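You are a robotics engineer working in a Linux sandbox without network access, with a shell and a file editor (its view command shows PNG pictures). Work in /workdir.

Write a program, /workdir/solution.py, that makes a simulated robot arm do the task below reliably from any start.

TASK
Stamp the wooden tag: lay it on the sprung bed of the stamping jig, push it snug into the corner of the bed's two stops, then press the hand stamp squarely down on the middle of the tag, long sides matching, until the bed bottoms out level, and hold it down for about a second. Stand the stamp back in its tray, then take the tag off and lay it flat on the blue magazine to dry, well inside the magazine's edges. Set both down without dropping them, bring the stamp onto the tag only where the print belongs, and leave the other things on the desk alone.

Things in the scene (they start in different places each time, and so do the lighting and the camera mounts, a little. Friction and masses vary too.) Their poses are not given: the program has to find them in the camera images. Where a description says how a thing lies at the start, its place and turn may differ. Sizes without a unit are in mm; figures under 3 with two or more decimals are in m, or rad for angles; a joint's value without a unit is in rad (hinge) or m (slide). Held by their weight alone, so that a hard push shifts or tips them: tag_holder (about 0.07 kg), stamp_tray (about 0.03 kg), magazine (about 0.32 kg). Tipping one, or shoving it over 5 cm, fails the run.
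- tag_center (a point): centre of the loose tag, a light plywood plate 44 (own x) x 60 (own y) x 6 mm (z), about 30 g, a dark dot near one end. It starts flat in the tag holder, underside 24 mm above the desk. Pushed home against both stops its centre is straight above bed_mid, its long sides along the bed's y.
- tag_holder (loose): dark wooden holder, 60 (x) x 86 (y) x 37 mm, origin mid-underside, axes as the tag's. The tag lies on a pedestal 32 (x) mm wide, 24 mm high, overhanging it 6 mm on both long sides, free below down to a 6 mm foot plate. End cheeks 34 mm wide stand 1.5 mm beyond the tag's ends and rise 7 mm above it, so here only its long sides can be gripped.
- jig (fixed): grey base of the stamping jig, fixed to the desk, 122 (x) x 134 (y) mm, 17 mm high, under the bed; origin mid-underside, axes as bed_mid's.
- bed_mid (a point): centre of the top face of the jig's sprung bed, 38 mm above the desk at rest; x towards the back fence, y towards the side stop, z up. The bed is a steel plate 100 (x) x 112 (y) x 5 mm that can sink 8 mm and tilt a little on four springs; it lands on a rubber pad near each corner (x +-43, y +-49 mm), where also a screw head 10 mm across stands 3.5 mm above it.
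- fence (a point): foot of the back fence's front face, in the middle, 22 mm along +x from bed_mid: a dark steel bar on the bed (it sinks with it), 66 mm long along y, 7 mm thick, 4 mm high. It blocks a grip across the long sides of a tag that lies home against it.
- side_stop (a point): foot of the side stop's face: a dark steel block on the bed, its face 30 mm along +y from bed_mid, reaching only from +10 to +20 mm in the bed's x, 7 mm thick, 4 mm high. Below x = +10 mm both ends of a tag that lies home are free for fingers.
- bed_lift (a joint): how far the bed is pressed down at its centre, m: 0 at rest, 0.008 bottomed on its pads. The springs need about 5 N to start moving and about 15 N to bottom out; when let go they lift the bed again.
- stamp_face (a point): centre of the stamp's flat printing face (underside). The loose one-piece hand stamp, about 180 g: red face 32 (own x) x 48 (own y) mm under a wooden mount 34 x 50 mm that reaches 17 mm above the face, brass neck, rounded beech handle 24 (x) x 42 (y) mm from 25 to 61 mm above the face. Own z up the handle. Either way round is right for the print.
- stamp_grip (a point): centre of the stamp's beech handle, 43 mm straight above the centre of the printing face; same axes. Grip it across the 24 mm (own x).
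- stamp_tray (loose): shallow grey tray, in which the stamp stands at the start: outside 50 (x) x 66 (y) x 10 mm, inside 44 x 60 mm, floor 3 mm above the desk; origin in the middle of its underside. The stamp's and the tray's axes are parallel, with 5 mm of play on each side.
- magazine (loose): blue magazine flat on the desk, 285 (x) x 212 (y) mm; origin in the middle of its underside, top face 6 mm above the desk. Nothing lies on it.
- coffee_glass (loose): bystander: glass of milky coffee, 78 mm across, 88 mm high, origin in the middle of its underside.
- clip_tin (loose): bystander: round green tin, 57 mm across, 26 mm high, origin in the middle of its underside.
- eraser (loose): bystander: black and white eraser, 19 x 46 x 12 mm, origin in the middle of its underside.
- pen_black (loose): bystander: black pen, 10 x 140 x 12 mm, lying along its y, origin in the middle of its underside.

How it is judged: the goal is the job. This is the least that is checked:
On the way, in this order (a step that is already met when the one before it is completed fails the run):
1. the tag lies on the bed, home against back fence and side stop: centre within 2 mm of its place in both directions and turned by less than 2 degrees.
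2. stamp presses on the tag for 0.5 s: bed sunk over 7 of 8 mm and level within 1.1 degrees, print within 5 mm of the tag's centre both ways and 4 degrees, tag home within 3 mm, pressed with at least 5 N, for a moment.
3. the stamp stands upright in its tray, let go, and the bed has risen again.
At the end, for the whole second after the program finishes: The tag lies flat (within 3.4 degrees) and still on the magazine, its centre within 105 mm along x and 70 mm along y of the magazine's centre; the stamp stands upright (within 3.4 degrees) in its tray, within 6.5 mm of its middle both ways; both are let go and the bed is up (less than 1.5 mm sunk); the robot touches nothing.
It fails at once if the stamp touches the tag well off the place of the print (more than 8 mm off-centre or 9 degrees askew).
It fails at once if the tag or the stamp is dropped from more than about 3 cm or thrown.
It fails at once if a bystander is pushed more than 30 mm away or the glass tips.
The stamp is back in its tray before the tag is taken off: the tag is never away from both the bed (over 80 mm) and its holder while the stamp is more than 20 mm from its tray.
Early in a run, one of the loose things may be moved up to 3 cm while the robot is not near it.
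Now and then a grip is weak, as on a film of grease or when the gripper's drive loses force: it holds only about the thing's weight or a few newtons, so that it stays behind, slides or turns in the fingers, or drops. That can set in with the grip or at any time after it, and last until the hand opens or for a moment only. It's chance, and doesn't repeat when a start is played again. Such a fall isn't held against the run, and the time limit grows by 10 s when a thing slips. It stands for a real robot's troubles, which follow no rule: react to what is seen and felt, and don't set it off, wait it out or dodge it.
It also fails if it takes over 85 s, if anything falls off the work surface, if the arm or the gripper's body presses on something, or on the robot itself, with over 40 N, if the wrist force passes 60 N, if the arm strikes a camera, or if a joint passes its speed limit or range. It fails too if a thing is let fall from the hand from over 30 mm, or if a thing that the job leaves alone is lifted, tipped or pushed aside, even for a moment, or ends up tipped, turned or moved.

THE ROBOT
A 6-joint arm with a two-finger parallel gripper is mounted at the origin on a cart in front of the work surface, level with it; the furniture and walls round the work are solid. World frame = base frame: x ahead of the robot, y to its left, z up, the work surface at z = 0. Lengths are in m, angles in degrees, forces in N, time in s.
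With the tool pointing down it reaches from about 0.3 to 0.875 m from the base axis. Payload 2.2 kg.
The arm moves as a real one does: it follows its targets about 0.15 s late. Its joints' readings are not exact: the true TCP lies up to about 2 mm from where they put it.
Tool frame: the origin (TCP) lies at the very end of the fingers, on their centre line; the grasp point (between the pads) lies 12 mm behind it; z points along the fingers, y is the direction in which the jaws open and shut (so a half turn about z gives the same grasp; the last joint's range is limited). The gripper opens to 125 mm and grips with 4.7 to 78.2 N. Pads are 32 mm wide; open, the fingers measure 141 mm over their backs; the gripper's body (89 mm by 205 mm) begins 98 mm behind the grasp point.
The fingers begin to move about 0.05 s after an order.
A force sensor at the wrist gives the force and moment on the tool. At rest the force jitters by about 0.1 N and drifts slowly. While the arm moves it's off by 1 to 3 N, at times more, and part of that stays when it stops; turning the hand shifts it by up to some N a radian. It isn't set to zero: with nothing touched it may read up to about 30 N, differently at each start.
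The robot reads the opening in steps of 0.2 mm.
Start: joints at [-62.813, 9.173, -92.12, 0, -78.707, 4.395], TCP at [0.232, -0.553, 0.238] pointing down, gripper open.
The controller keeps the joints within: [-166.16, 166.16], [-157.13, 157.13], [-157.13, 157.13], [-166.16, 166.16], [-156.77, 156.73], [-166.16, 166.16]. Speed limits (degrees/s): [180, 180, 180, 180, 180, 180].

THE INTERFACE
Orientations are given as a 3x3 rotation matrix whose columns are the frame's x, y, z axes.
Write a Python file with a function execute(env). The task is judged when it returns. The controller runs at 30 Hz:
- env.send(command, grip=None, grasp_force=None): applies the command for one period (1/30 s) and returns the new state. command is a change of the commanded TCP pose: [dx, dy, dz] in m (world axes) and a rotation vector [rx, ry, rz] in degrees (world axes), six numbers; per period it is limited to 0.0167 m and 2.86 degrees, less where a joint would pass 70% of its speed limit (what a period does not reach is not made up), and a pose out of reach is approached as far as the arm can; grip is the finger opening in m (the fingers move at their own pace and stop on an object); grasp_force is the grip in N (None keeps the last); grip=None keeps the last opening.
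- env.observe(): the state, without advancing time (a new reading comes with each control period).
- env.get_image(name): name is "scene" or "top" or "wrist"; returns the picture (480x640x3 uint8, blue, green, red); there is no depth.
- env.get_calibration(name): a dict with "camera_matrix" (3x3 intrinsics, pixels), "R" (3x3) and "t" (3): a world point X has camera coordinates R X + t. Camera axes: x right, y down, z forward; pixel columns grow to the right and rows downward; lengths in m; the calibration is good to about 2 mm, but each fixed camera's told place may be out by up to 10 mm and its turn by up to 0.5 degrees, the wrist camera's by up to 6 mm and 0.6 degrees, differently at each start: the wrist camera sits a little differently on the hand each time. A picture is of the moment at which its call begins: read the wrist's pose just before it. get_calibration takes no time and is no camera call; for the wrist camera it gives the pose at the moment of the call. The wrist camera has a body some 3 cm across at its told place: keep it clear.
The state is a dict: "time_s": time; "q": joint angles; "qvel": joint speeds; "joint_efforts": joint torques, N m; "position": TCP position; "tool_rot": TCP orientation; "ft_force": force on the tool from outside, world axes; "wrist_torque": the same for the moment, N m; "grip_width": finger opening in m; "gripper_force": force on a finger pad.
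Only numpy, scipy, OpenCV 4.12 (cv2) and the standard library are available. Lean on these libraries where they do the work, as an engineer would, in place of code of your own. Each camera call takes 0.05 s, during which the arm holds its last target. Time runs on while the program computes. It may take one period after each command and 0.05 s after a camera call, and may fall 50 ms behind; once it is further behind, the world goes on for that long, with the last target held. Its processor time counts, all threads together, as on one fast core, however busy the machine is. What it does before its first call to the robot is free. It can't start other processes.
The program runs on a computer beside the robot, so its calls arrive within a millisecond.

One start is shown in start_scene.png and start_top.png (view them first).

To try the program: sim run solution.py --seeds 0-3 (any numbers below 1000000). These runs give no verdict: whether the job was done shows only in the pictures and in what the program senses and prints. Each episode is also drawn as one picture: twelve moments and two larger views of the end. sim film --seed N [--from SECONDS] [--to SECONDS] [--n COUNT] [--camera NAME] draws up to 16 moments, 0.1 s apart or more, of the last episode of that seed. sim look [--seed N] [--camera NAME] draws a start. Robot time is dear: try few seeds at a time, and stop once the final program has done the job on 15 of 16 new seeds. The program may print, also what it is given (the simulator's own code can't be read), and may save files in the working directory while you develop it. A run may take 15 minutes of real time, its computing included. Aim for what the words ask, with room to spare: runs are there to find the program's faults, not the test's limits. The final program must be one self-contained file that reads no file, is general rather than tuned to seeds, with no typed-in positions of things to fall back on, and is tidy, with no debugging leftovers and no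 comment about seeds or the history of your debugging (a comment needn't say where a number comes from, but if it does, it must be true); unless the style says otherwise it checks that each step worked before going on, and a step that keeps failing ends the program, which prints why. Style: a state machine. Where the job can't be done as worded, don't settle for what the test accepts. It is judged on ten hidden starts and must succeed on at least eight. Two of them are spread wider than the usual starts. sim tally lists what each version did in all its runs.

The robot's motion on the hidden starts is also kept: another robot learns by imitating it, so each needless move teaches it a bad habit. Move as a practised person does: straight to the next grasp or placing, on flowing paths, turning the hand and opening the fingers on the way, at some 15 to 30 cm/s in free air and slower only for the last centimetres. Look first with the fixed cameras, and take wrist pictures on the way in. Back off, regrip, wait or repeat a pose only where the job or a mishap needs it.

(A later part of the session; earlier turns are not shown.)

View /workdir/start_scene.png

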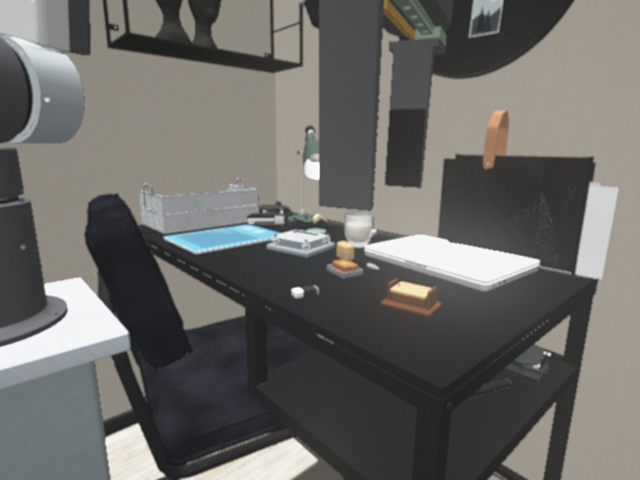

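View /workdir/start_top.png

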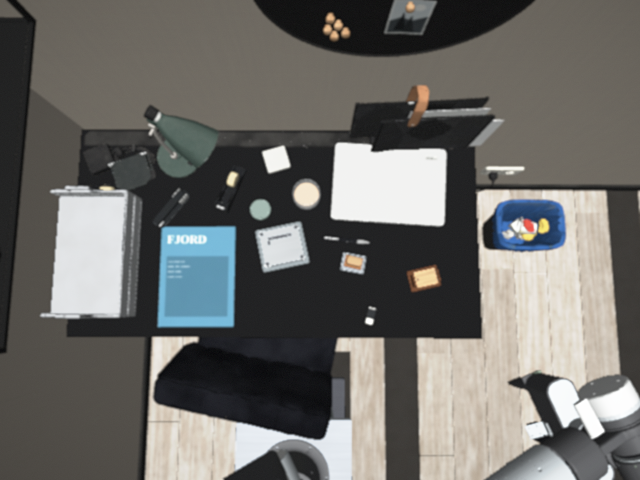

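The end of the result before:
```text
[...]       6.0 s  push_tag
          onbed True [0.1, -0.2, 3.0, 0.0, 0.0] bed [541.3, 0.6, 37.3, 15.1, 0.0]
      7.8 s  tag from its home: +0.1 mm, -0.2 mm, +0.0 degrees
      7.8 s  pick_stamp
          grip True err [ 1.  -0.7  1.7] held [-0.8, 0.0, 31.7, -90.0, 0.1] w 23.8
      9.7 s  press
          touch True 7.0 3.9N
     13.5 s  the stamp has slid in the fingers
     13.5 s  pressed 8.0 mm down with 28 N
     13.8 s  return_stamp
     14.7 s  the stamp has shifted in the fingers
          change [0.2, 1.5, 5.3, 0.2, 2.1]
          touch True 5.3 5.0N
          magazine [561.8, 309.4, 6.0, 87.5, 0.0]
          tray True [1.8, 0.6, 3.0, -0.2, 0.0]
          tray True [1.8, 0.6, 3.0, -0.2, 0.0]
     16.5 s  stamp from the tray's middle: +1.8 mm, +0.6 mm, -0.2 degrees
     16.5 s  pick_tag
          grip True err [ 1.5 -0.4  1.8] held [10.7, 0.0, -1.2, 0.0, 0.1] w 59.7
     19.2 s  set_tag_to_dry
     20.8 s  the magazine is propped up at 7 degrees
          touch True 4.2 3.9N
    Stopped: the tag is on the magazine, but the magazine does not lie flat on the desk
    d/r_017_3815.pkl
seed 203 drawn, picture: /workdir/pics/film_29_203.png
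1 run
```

```bash
cd /workdir && python3 - <<'E'
import ast,re,collections
s=open('solution.py').read();t=ast.parse(s)
names=set()
for n in ast.walk(t):
    if isinstance(n,(ast.FunctionDef,ast.ClassDef)):names.add(n.name)
    if isinstance(n,ast.Name) and isinstance(n.ctx,ast.Store):names.add(n.id)
    if isinstance(n,ast.Attribute) and isinstance(n.ctx,ast.Store):names.add(n.attr)
    if isinstance(n,ast.arg):names.add(n.arg)
    if isinstance(n,ast.alias):names.add(n.asname or n.name)
print([n for n in names if len(re.findall(r'\b'+re.escape(n)+r'\b',s))<2])
print(re.findall(r'(?i)seed|debug|open\(|pickle',s), len(s.splitlines()))
E
md5sum solution.py; sim run solution.py --seeds 300-303
```

```text
['execute']
[] 1357
31edde931405be09f2e01c8fc76d635f  solution.py
seed 300: ran (25.32 s, 0.17 s of it while the program computed)
  peaks (forces smoothed over 0.04 s; joint_speed as a share of its limit): {'wrist_N': 25.41, 'joint_speed': 0.34}
  printed:
      0.0 s  survey
      0.1 s  calibrate
      0.1 s  pick_tag
      2.5 s  lay_tag
      4.1 s  the tag has shifted in the fingers
      6.2 s  push_tag
      8.0 s  tag from its home: +0.2 mm, -0.4 mm, +0.0 degrees
      8.0 s  pick_stamp
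      9.7 s  press
     13.2 s  pressed 7.8 mm down with 28 N
     13.5 s  return_stamp
     16.0 s  stamp from the tray's middle: +1.7 mm, -0.2 mm, +0.4 degrees
     16.0 s  pick_tag
     18.3 s  set_tag_to_dry
     18.7 s  the tag has slipped out of the fingers
     18.7 s  find_tag
     19.6 s  pick_tag
     20.7 s  set_tag_to_dry
     23.9 s  finish
     23.9 s  tag from the magazine's middle: +17.9 mm, -0.3 mm, +76.7 degrees
seed 301: ran (27.39 s, 0.07 s of it while the program computed)
  peaks (forces smoothed over 0.04 s; joint_speed as a share of its limit): {'wrist_N': 25.96, 'joint_speed': 0.25}
  printed:
      0.0 s  survey
      0.1 s  calibrate
      0.1 s  pick_tag
      3.4 s  lay_tag
      6.2 s  push_tag
      8.0 s  tag from its home: -0.0 mm, -0.5 mm, +0.0 degrees
      8.0 s  pick_stamp
     11.1 s  press
     16.0 s  pressed 7.9 mm down with 29 N
     16.2 s  return_stamp
     20.1 s  stamp from the tray's middle: +1.9 mm, -0.4 mm, +0.1 degrees
     20.1 s  pick_tag
     23.2 s  set_tag_to_dry
     25.9 s  finish
     25.9 s  tag from the magazine's middle: +18.7 mm, +1.3 mm, -82.2 degrees
seed 302: ran (24.05 s, 0.12 s of it while the program computed)
  peaks (forces smoothed over 0.04 s; joint_speed as a share of its limit): {'wrist_N': 25.3, 'joint_speed': 0.39}
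  printed:
      0.0 s  survey
      0.1 s  calibrate
      0.1 s  pick_tag
      3.2 s  lay_tag
      5.5 s  push_tag
      7.3 s  tag from its home: +0.1 mm, -0.2 mm, +0.1 degrees
      7.3 s  pick_stamp
      9.6 s  press
     13.7 s  pressed 7.9 mm down with 27 N
     14.0 s  return_stamp
     17.2 s  stamp from the tray's middle: +1.7 mm, -0.1 mm, +0.2 degrees
     17.2 s  pick_tag
     19.8 s  set_tag_to_dry
     22.6 s  finish
     22.6 s  tag from the magazine's middle: +19.6 mm, -0.2 mm, +87.1 degrees
seed 303: ran (23.71 s, 0.11 s of it while the program computed)
  peaks (forces smoothed over 0.04 s; joint_speed as a share of its limit): {'wrist_N': 26.9, 'joint_speed': 0.38}
  printed:
      0.0 s  survey
      0.1 s  calibrate
      0.1 s  pick_tag
      2.6 s  lay_tag
      5.5 s  push_tag
      7.4 s  tag from its home: +0.1 mm, -0.1 mm, -0.2 degrees
      7.4 s  pick_stamp
      9.6 s  press
     13.6 s  pressed 7.9 mm down with 28 N
     13.9 s  return_stamp
     17.1 s  stamp from the tray's middle: +1.2 mm, -2.0 mm, +0.1 degrees
     17.1 s  pick_tag
     19.4 s  set_tag_to_dry
     22.2 s  finish
     22.2 s  tag from the magazine's middle: +16.5 mm, +0.3 mm, +71.3 degrees
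seed 300 drawn, picture: /workdir/pics/film_33_300.png
seed 301 drawn, picture: /workdir/pics/film_33_301.png
seed 302 drawn, picture: /workdir/pics/film_33_302.png
seed 303 drawn, picture: /workdir/pics/film_33_303.png
4 run
```

View /workdir/pics/film_33_300.png

```bash
cd /workdir && sim run solution.py --seeds 304-307 | grep -vE "s  (survey|calibrate)$"
```

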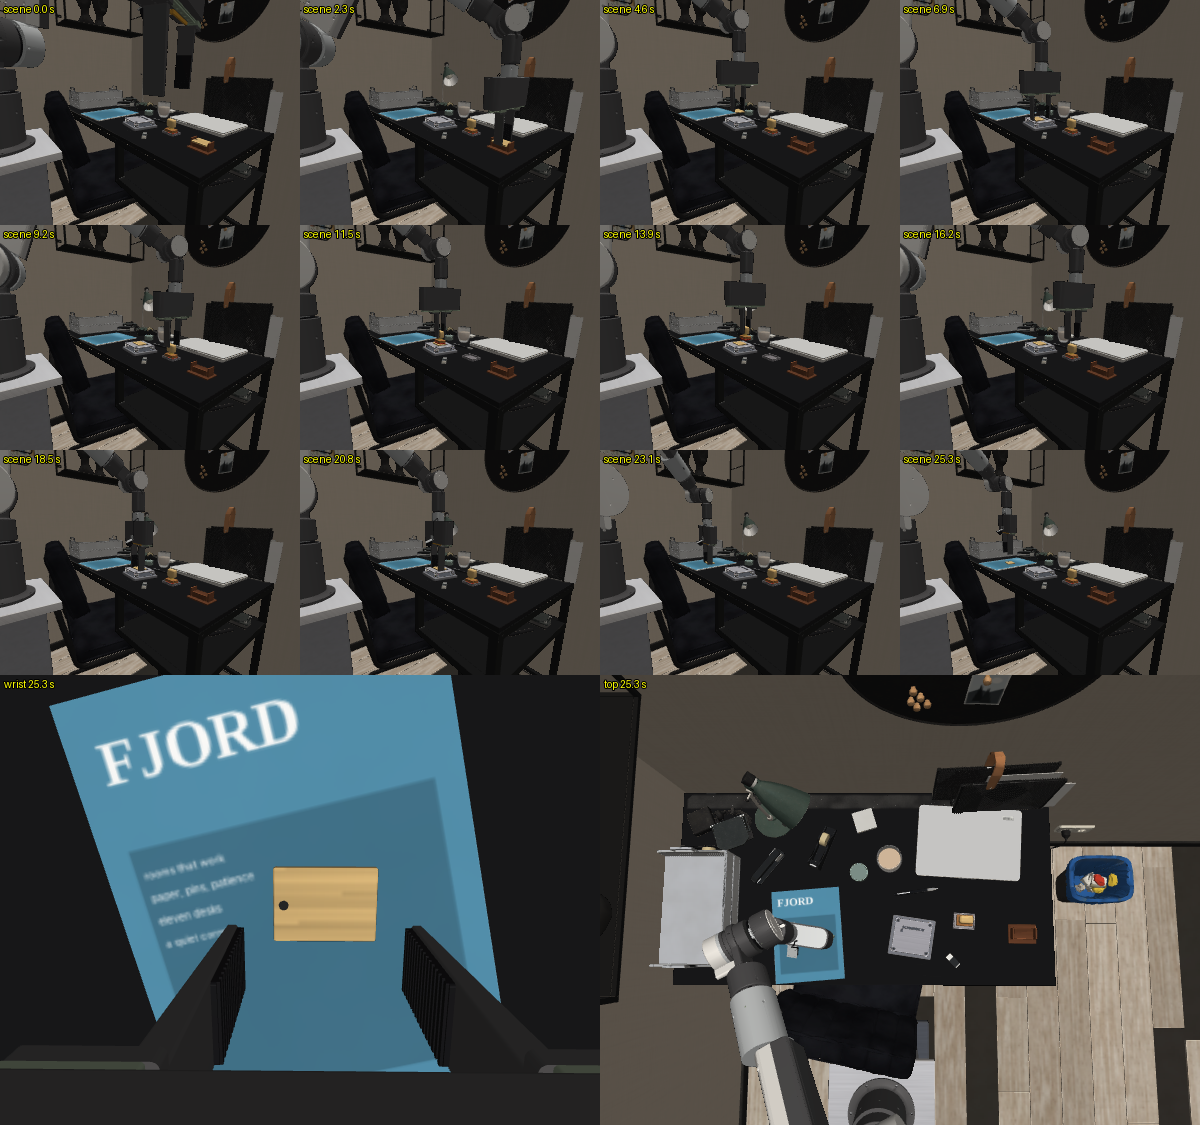

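```text
seed 304: ran (29.45 s, 0.12 s of it while the program computed)
  peaks (forces smoothed over 0.04 s; joint_speed as a share of its limit): {'wrist_N': 27.65, 'joint_speed': 0.33}
  printed:
      0.1 s  pick_tag
      2.8 s  lay_tag
      5.8 s  push_tag
      7.7 s  tag from its home: +0.2 mm, -0.3 mm, -0.1 degrees
      7.7 s  pick_stamp
     11.1 s  press
     16.8 s  the stamp has slid in the fingers
     16.8 s  pressed 11.8 mm down with 28 N
     17.0 s  return_stamp
     21.9 s  stamp from the tray's middle: +0.7 mm, -0.7 mm, -0.1 degrees
     21.9 s  pick_tag
     25.2 s  set_tag_to_dry
     26.6 s  the magazine is propped up at 5 degrees
    Stopped: the tag is on the magazine, but the magazine does not lie flat on the desk
seed 305: ran (24.85 s, 0.12 s of it while the program computed)
  peaks (forces smoothed over 0.04 s; joint_speed as a share of its limit): {'wrist_N': 25.33, 'joint_speed': 0.3}
  printed:
      0.1 s  pick_tag
      3.6 s  lay_tag
      6.0 s  push_tag
      7.9 s  tag from its home: +0.2 mm, -0.4 mm, -0.0 degrees
      7.9 s  pick_stamp
     10.3 s  press
     14.5 s  pressed 7.9 mm down with 27 N
     14.8 s  return_stamp
     18.0 s  stamp from the tray's middle: +1.5 mm, +0.2 mm, -0.2 degrees
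     18.0 s  pick_tag
     20.9 s  set_tag_to_dry
     22.1 s  the magazine is propped up at 8 degrees
     22.4 s  the magazine is propped up at 8 degrees
    Stopped: the tag is on the magazine, but the magazine does not lie flat on the desk
seed 306: ran (24.66 s, 0.12 s of it while the program computed)
  peaks (forces smoothed over 0.04 s; joint_speed as a share of its limit): {'wrist_N': 27.06, 'joint_speed': 0.34}
  printed:
      0.1 s  pick_tag
      3.2 s  lay_tag
      5.8 s  push_tag
      7.7 s  tag from its home: +0.2 mm, -0.3 mm, -0.0 degrees
      7.7 s  pick_stamp
      9.9 s  press
     13.9 s  pressed 7.8 mm down with 29 N
     14.1 s  return_stamp
     17.2 s  stamp from the tray's middle: +1.7 mm, -0.3 mm, +0.3 degrees
     17.2 s  pick_tag
     19.7 s  set_tag_to_dry
     21.2 s  the magazine is propped up at 6 degrees
     21.4 s  the magazine is propped up at 6 degrees
    Stopped: the tag is on the magazine, but the magazine does not lie flat on the desk
seed 307: ran (26.78 s, 0.12 s of it while the program computed)
  peaks (forces smoothed over 0.04 s; joint_speed as a share of its limit): {'wrist_N': 26.85, 'joint_speed': 0.27}
  printed:
      0.1 s  pick_tag
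      3.0 s  lay_tag
      7.0 s  push_tag
      8.9 s  tag from its home: +0.2 mm, -0.3 mm, -0.1 degrees
      8.9 s  pick_stamp
     11.5 s  press
     15.9 s  pressed 7.9 mm down with 29 N
     16.1 s  return_stamp
     19.5 s  stamp from the tray's middle: +1.4 mm, +0.7 mm, +0.6 degrees
     19.5 s  pick_tag
     22.5 s  set_tag_to_dry
     25.3 s  finish
     25.3 s  tag from the magazine's middle: +19.8 mm, -0.3 mm, -88.4 degrees
seed 304 drawn, picture: /workdir/pics/film_37_304.png
seed 305 drawn, picture: /workdir/pics/film_37_305.png
seed 306 drawn, picture: /workdir/pics/film_37_306.png
seed 307 drawn, picture: /workdir/pics/film_37_307.png
4 run
```

```bash
cd /workdir && python3 - <<'E'
import cv2,numpy as np
r=[]
for s in (304,305,306):
    im=cv2.imread(f'pics/film_37_{s}.png');r.append(np.hstack([im[675:],cv2.resize(im[450:675,900:],None,fx=2,fy=2)]))
cv2.imwrite('m.png',(255*(np.vstack(r)/255.)**.7).astype(np.uint8))
E
for s in 304 305 306; do sim film --seed $s --from 0.8 --to 3.0 --n 12 --camera top; done
```

View /workdir/m.png

```text
picture: /workdir/pics/part_5_304.png
picture: /workdir/pics/part_6_305.png
picture: /workdir/pics/part_7_306.png
```

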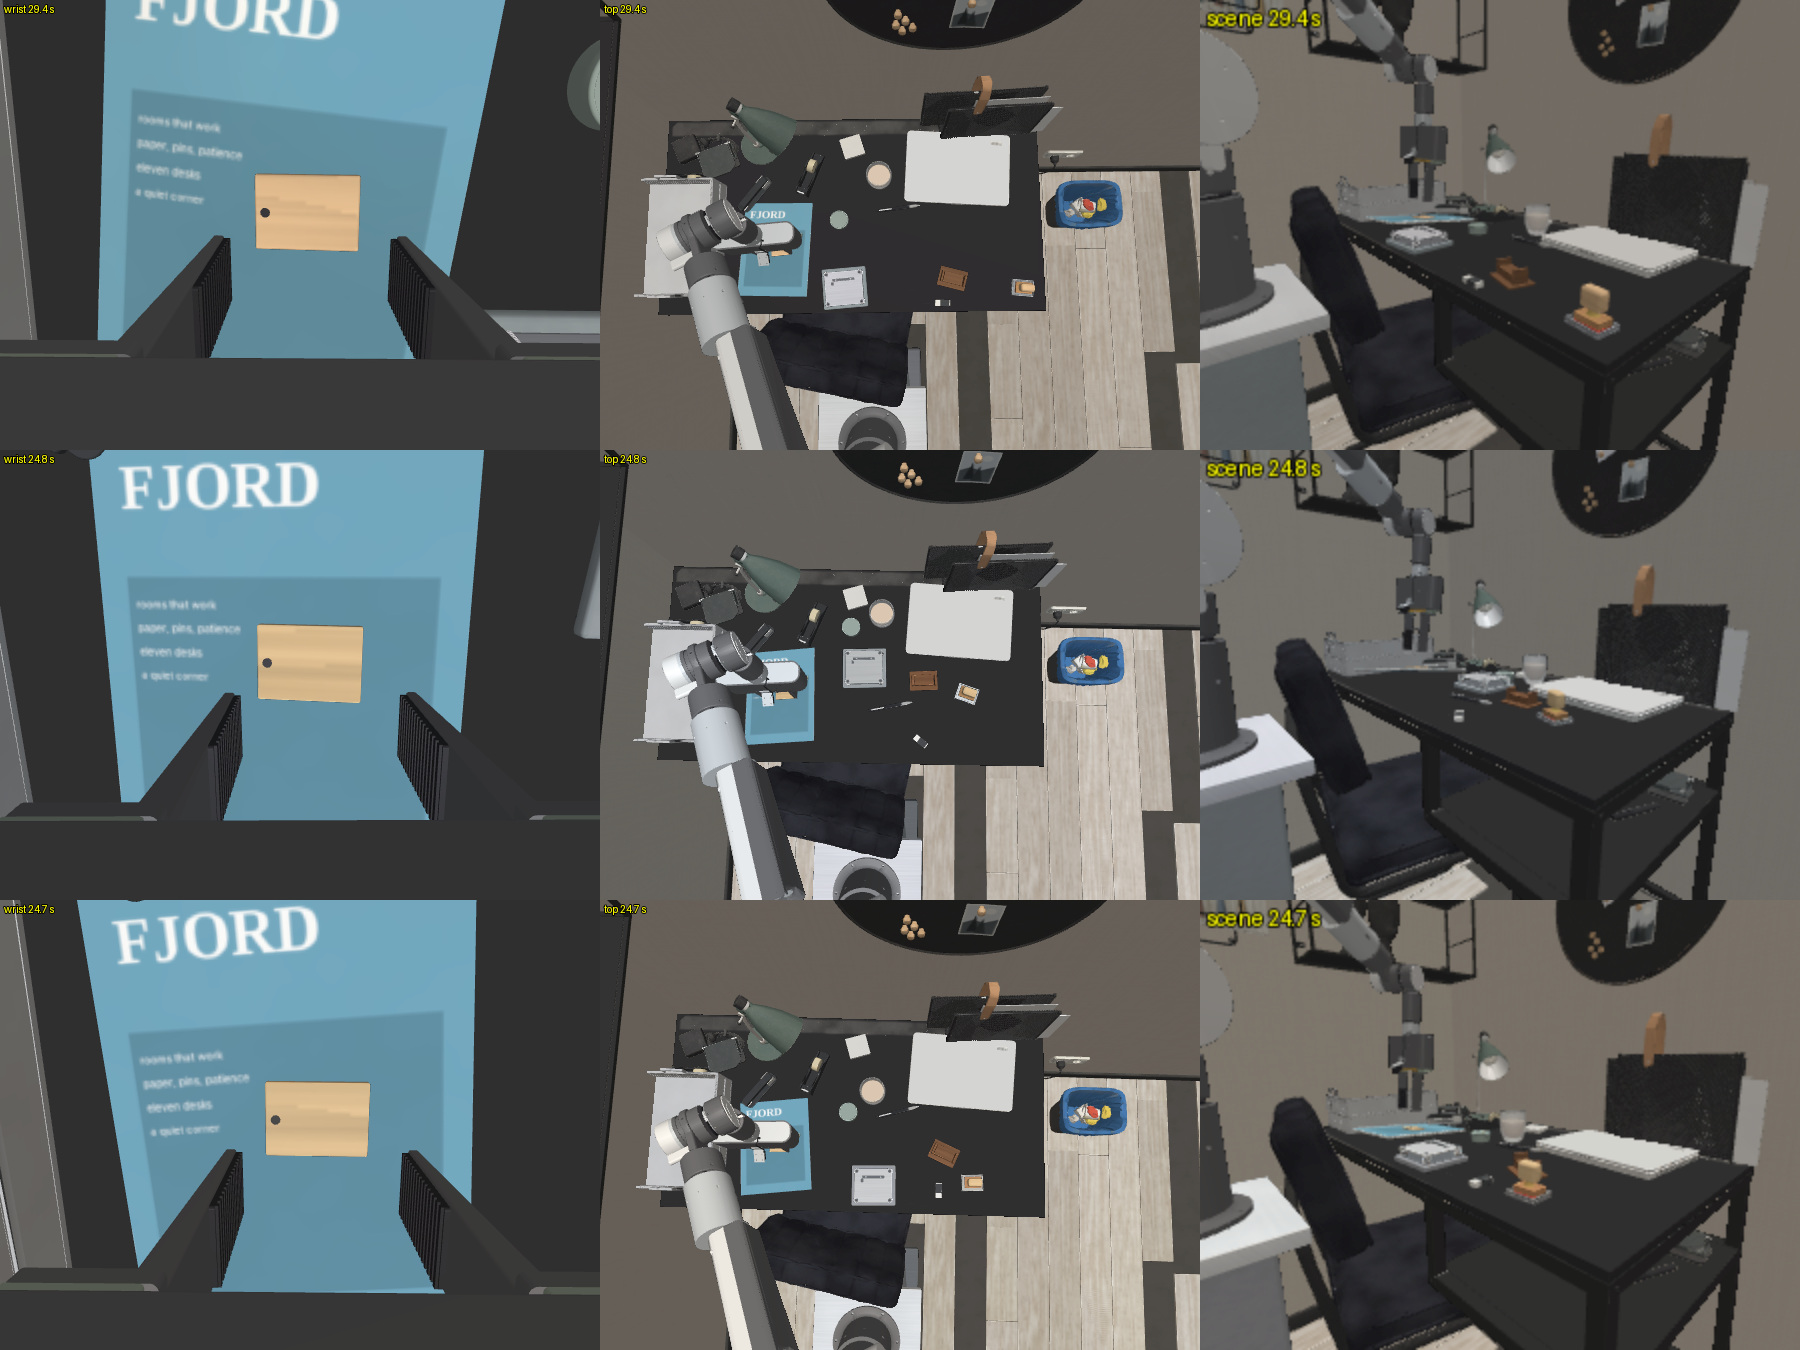

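```bash
cd /workdir && cat p_vision.py p_find.py p_arm.py > jam.py && cat >> jam.py <<'E'
import pickle
def execute(env):
    a=Arm(env);np.set_printoptions(precision=1,suppress=True,linewidth=200)
    a.mount=calibrate_wrist(a.look(),a.state['grip_width'])[0]
    def go(t):
        while a.time<t:a.tick()
    P=lambda p:None if p is None else np.r_[p[:3,3]*1000,yaw_of(p),tilt_of(p)]
    ims=[];g=[flat(.574,.283,.027,-85.8)@frame(turn=(7,0,0))]
    def measure():
        go(a.glide([Z],.14)-.3);go(a.glide(ACROSS,[.58,.28,0,0,0])+.3)
        v=a.look();ims.append(np.dstack([v.blue,v.green,v.red]).astype(np.uint8))
        for gg in (g[0],flat(*g[0][:2,3],.006,yaw_of(g[0]))):
            m=see_magazine(v,gg)
            if m is not None:print('%.1f MAG'%a.time,P(m),(apply(m,MAGAZINE_COVER[0])*1e3).ravel())
    a.glide([Z],.14);a.glide([OPENING],0.0);go(a.glide(ACROSS,[.5,.0,0,0,0])-.8);measure()
    go(a.glide(ACROSS,[.465,.29,0,0,0]));go(a.glide([Z],.052)+.2)
    print(a.touch_down(.036,.012),a.tool[:3,3]*1e3);f0=a.forces[0]
    for i in range(190):
        f=a.state['ft_force']-f0
        a.base[Z]+=(-np.clip((38-norm(f))*.0012,-.015,.02) if i<110 else .02)*PERIOD
        a.tick()
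        if i%8==0:print(a.tool[:3,3]*1e3,a.base[:3]*1e3,f)
    measure()
    go(a.glide(ACROSS,[.465,.145,0,0,0]));go(a.glide([Z],.004 if 0 else .02)+.3);f0=a.forces[-1]
    for i in range(130):
        f=a.state['ft_force']-f0
        if a.tool[1,3]<.145+.045:a.base[Y]+=np.clip((44-norm(f))*.0012,-.015,.02)*PERIOD
        a.tick()
        if i%6==0:print(a.tool[:3,3]*1e3,a.base[:3]*1e3,f)
    a.base[:3]=a.tool[:3,3];go(a.glide([Y],a.base[Y]-.012)+.2)
    measure()
    cv2.imwrite('m.png',np.hstack(ims))
E
sim run jam.py --seeds 3
```

```text
seed 3: ran (24.29 s, 0.06 s of it while the program computed)
  peaks (forces smoothed over 0.04 s; joint_speed as a share of its limit): {'wrist_N': 38.85, 'joint_speed': 0.27}
  printed:
    4.2 MAG [573.2 294.5  44.4 -84.6  18.5] [420.8 384.8  31.5 702.8 405.8  -4.5 443.7 183.3  93.3 725.7 204.3  57.3]
    4.2 MAG [572.  286.3  30.  -85.5   8. ] [422.4 381.3  41.9 704.3 402.3   5.8 439.7 170.3  54.2 721.7 191.4  18.1]
    True [465.5 289.9  42.2]
    [465.5 289.8  41.8] [465.  290.   38.1] [-1.1 -0.7  3.9]
    [465.1 289.7  38.1] [465.  290.   32.8] [-4.1 -1.7 13.9]
    [464.7 289.6  34.5] [465.  290.   27.8] [-7.4 -2.9 24.8]
    [464.4 289.6  31.8] [465.  290.   25.4] [-9.9 -3.8 31.8]
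    [464.3 289.5  30.6] [465.  290.   24.4] [-10.6  -4.   34.3]
    [464.2 289.5  30. ] [465. 290.  24.] [-10.8  -4.2  35.2]
    [464.1 289.5  29.7] [465.  290.   23.7] [-11.   -4.2  35.6]
    [464.1 289.5  29.6] [465.  290.   23.6] [-11.1  -4.2  35.9]
    [464.2 289.5  29.5] [465.  290.   23.5] [-11.1  -4.2  36.1]
    [464.1 289.5  29.4] [465.  290.   23.5] [-11.1  -4.1  36. ]
    [464.1 289.5  29.4] [465.  290.   23.4] [-11.1  -4.2  35.9]
    [464.1 289.5  29.4] [465.  290.   23.5] [-11.3  -4.1  36.2]
    [464.1 289.5  29.4] [465.  290.   23.5] [-11.2  -4.1  36.2]
    [464.1 289.5  29.4] [465.  290.   23.5] [-11.3  -4.1  36. ]
    [464.1 289.5  29.4] [465.  290.   25.5] [-11.3  -4.1  36.1]
    [464.3 289.5  31. ] [465.  290.   30.9] [-8.5 -3.2 26.5]
    [464.5 289.6  34.2] [465.  290.   36.2] [-4.3 -1.6 15.1]
    [464.9 289.7  37.8] [465.  290.   41.5] [-0.5 -0.5  5.2]
    [464.3 289.4  43.1] [465.  290.   46.9] [-0.1 -0.5 -0.4]
    [465.1 290.   49.7] [465.  290.   52.2] [ 0.2 -0.6 -0.3]
    [465.3 290.1  55.2] [465.  290.   57.5] [ 0.7 -0.3 -0.6]
    [465.3 290.1  60.6] [465.  290.   62.9] [ 0.6 -0.3  0.1]
    [465.3 290.1  65.9] [465.  290.   68.2] [ 0.3 -0.4  0.2]
    [465.4 289.8  71.3] [465.  290.   73.5] [ 0.2 -0.3  0. ]
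    14.2 MAG [567.9 300.3  70.6 -83.8  29.4] [413.6 382.1  38.5 695.4 403.3   2.1 440.4 197.4 139.1 722.3 218.6 102.7]
    14.2 MAG [572.  286.3  30.  -85.5   8. ] [422.3 381.3  41.8 704.3 402.3   5.8 439.7 170.3  54.2 721.6 191.4  18.2]
    [466.2 145.2  21.3] [465.  145.7  20. ] [0. 0. 0.]
    [465.7 145.8  20.7] [465.  149.7  20. ] [ 0.3 -0.5  0.2]
    [464.6 149.8  19.8] [465.  153.7  20. ] [ 0.  -0.4 -0.3]
    [465.5 154.6  20.3] [465.  157.7  20. ] [-0.3  0.4  0.4]
    [465.7 158.8  20.4] [465.  161.7  20. ] [ 0.2  0.3 -0.2]
    [465.7 162.3  20.5] [465.  165.7  20. ] [ 0.2 -0.1 -0.2]
    [465.2 162.9  20.3] [465.  169.7  20. ] [ 1.4 -9.9  0.8]
    [464.5 163.7  20. ] [465.  173.7  20. ] [  2.4 -16.9   1.6]
    [463.7 164.4  19.8] [465.  177.7  20. ] [  2.5 -23.3   2.3]
    [463.  165.   19.5] [465.  181.4  20. ] [  3.4 -30.6   3.2]
    [462.3 165.7  19.2] [465.  183.8  20. ] [  3.7 -35.4   3.8]
    [458.  165.9  19. ] [465.  185.2  20. ] [  3.9 -38.7   3.8]
    [465.2 186.3  20.4] [465.  188.7  20. ] [ 2.1  1.5 -0.3]
    [465.1 190.   20.3] [465.  192.7  20. ] [0.1 0.4 0.1]
    [465.5 193.1  20.4] [465.  193.4  20. ] [ 0.2  0.2 -0.3]
    [465.5 193.3  20.4] [465.  193.4  20. ] [-0.2 -0.2  0.1]
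    [465.5 193.3  20.5] [465.  193.4  20. ] [ 0.1 -0.1  0. ]
    [465.5 193.2  20.5] [465.  193.4  20. ] [-0.1 -0.1  0.2]
    [465.4 193.2  20.5] [465.  193.4  20. ] [-0.1 -0.1  0.1]
    [465.4 193.3  20.5] [465.  193.4  20. ] [-0.2 -0.2  0.1]
    [465.5 193.2  20.5] [465.  193.4  20. ] [-0.3 -0.   0.1]
    [465.4 193.2  20.5] [465.  193.4  20. ] [-0.1 -0.1  0.2]
    22.9 MAG [603.2 292.6  13.  -96.    9.4] [472.4 411.5  30.7 755.9 381.9  30.  450.6 203.4  -3.9 734.1 173.8  -4.6]
    22.9 MAG [531.2 305.6   9.8 -96.    0.2] [400.5 425.9  10.5 683.9 396.3   9.9 378.5 215.    9.7 661.9 185.4   9.2]
seed 3 drawn, picture: /workdir/pics/film_38_3.png
1 run
```

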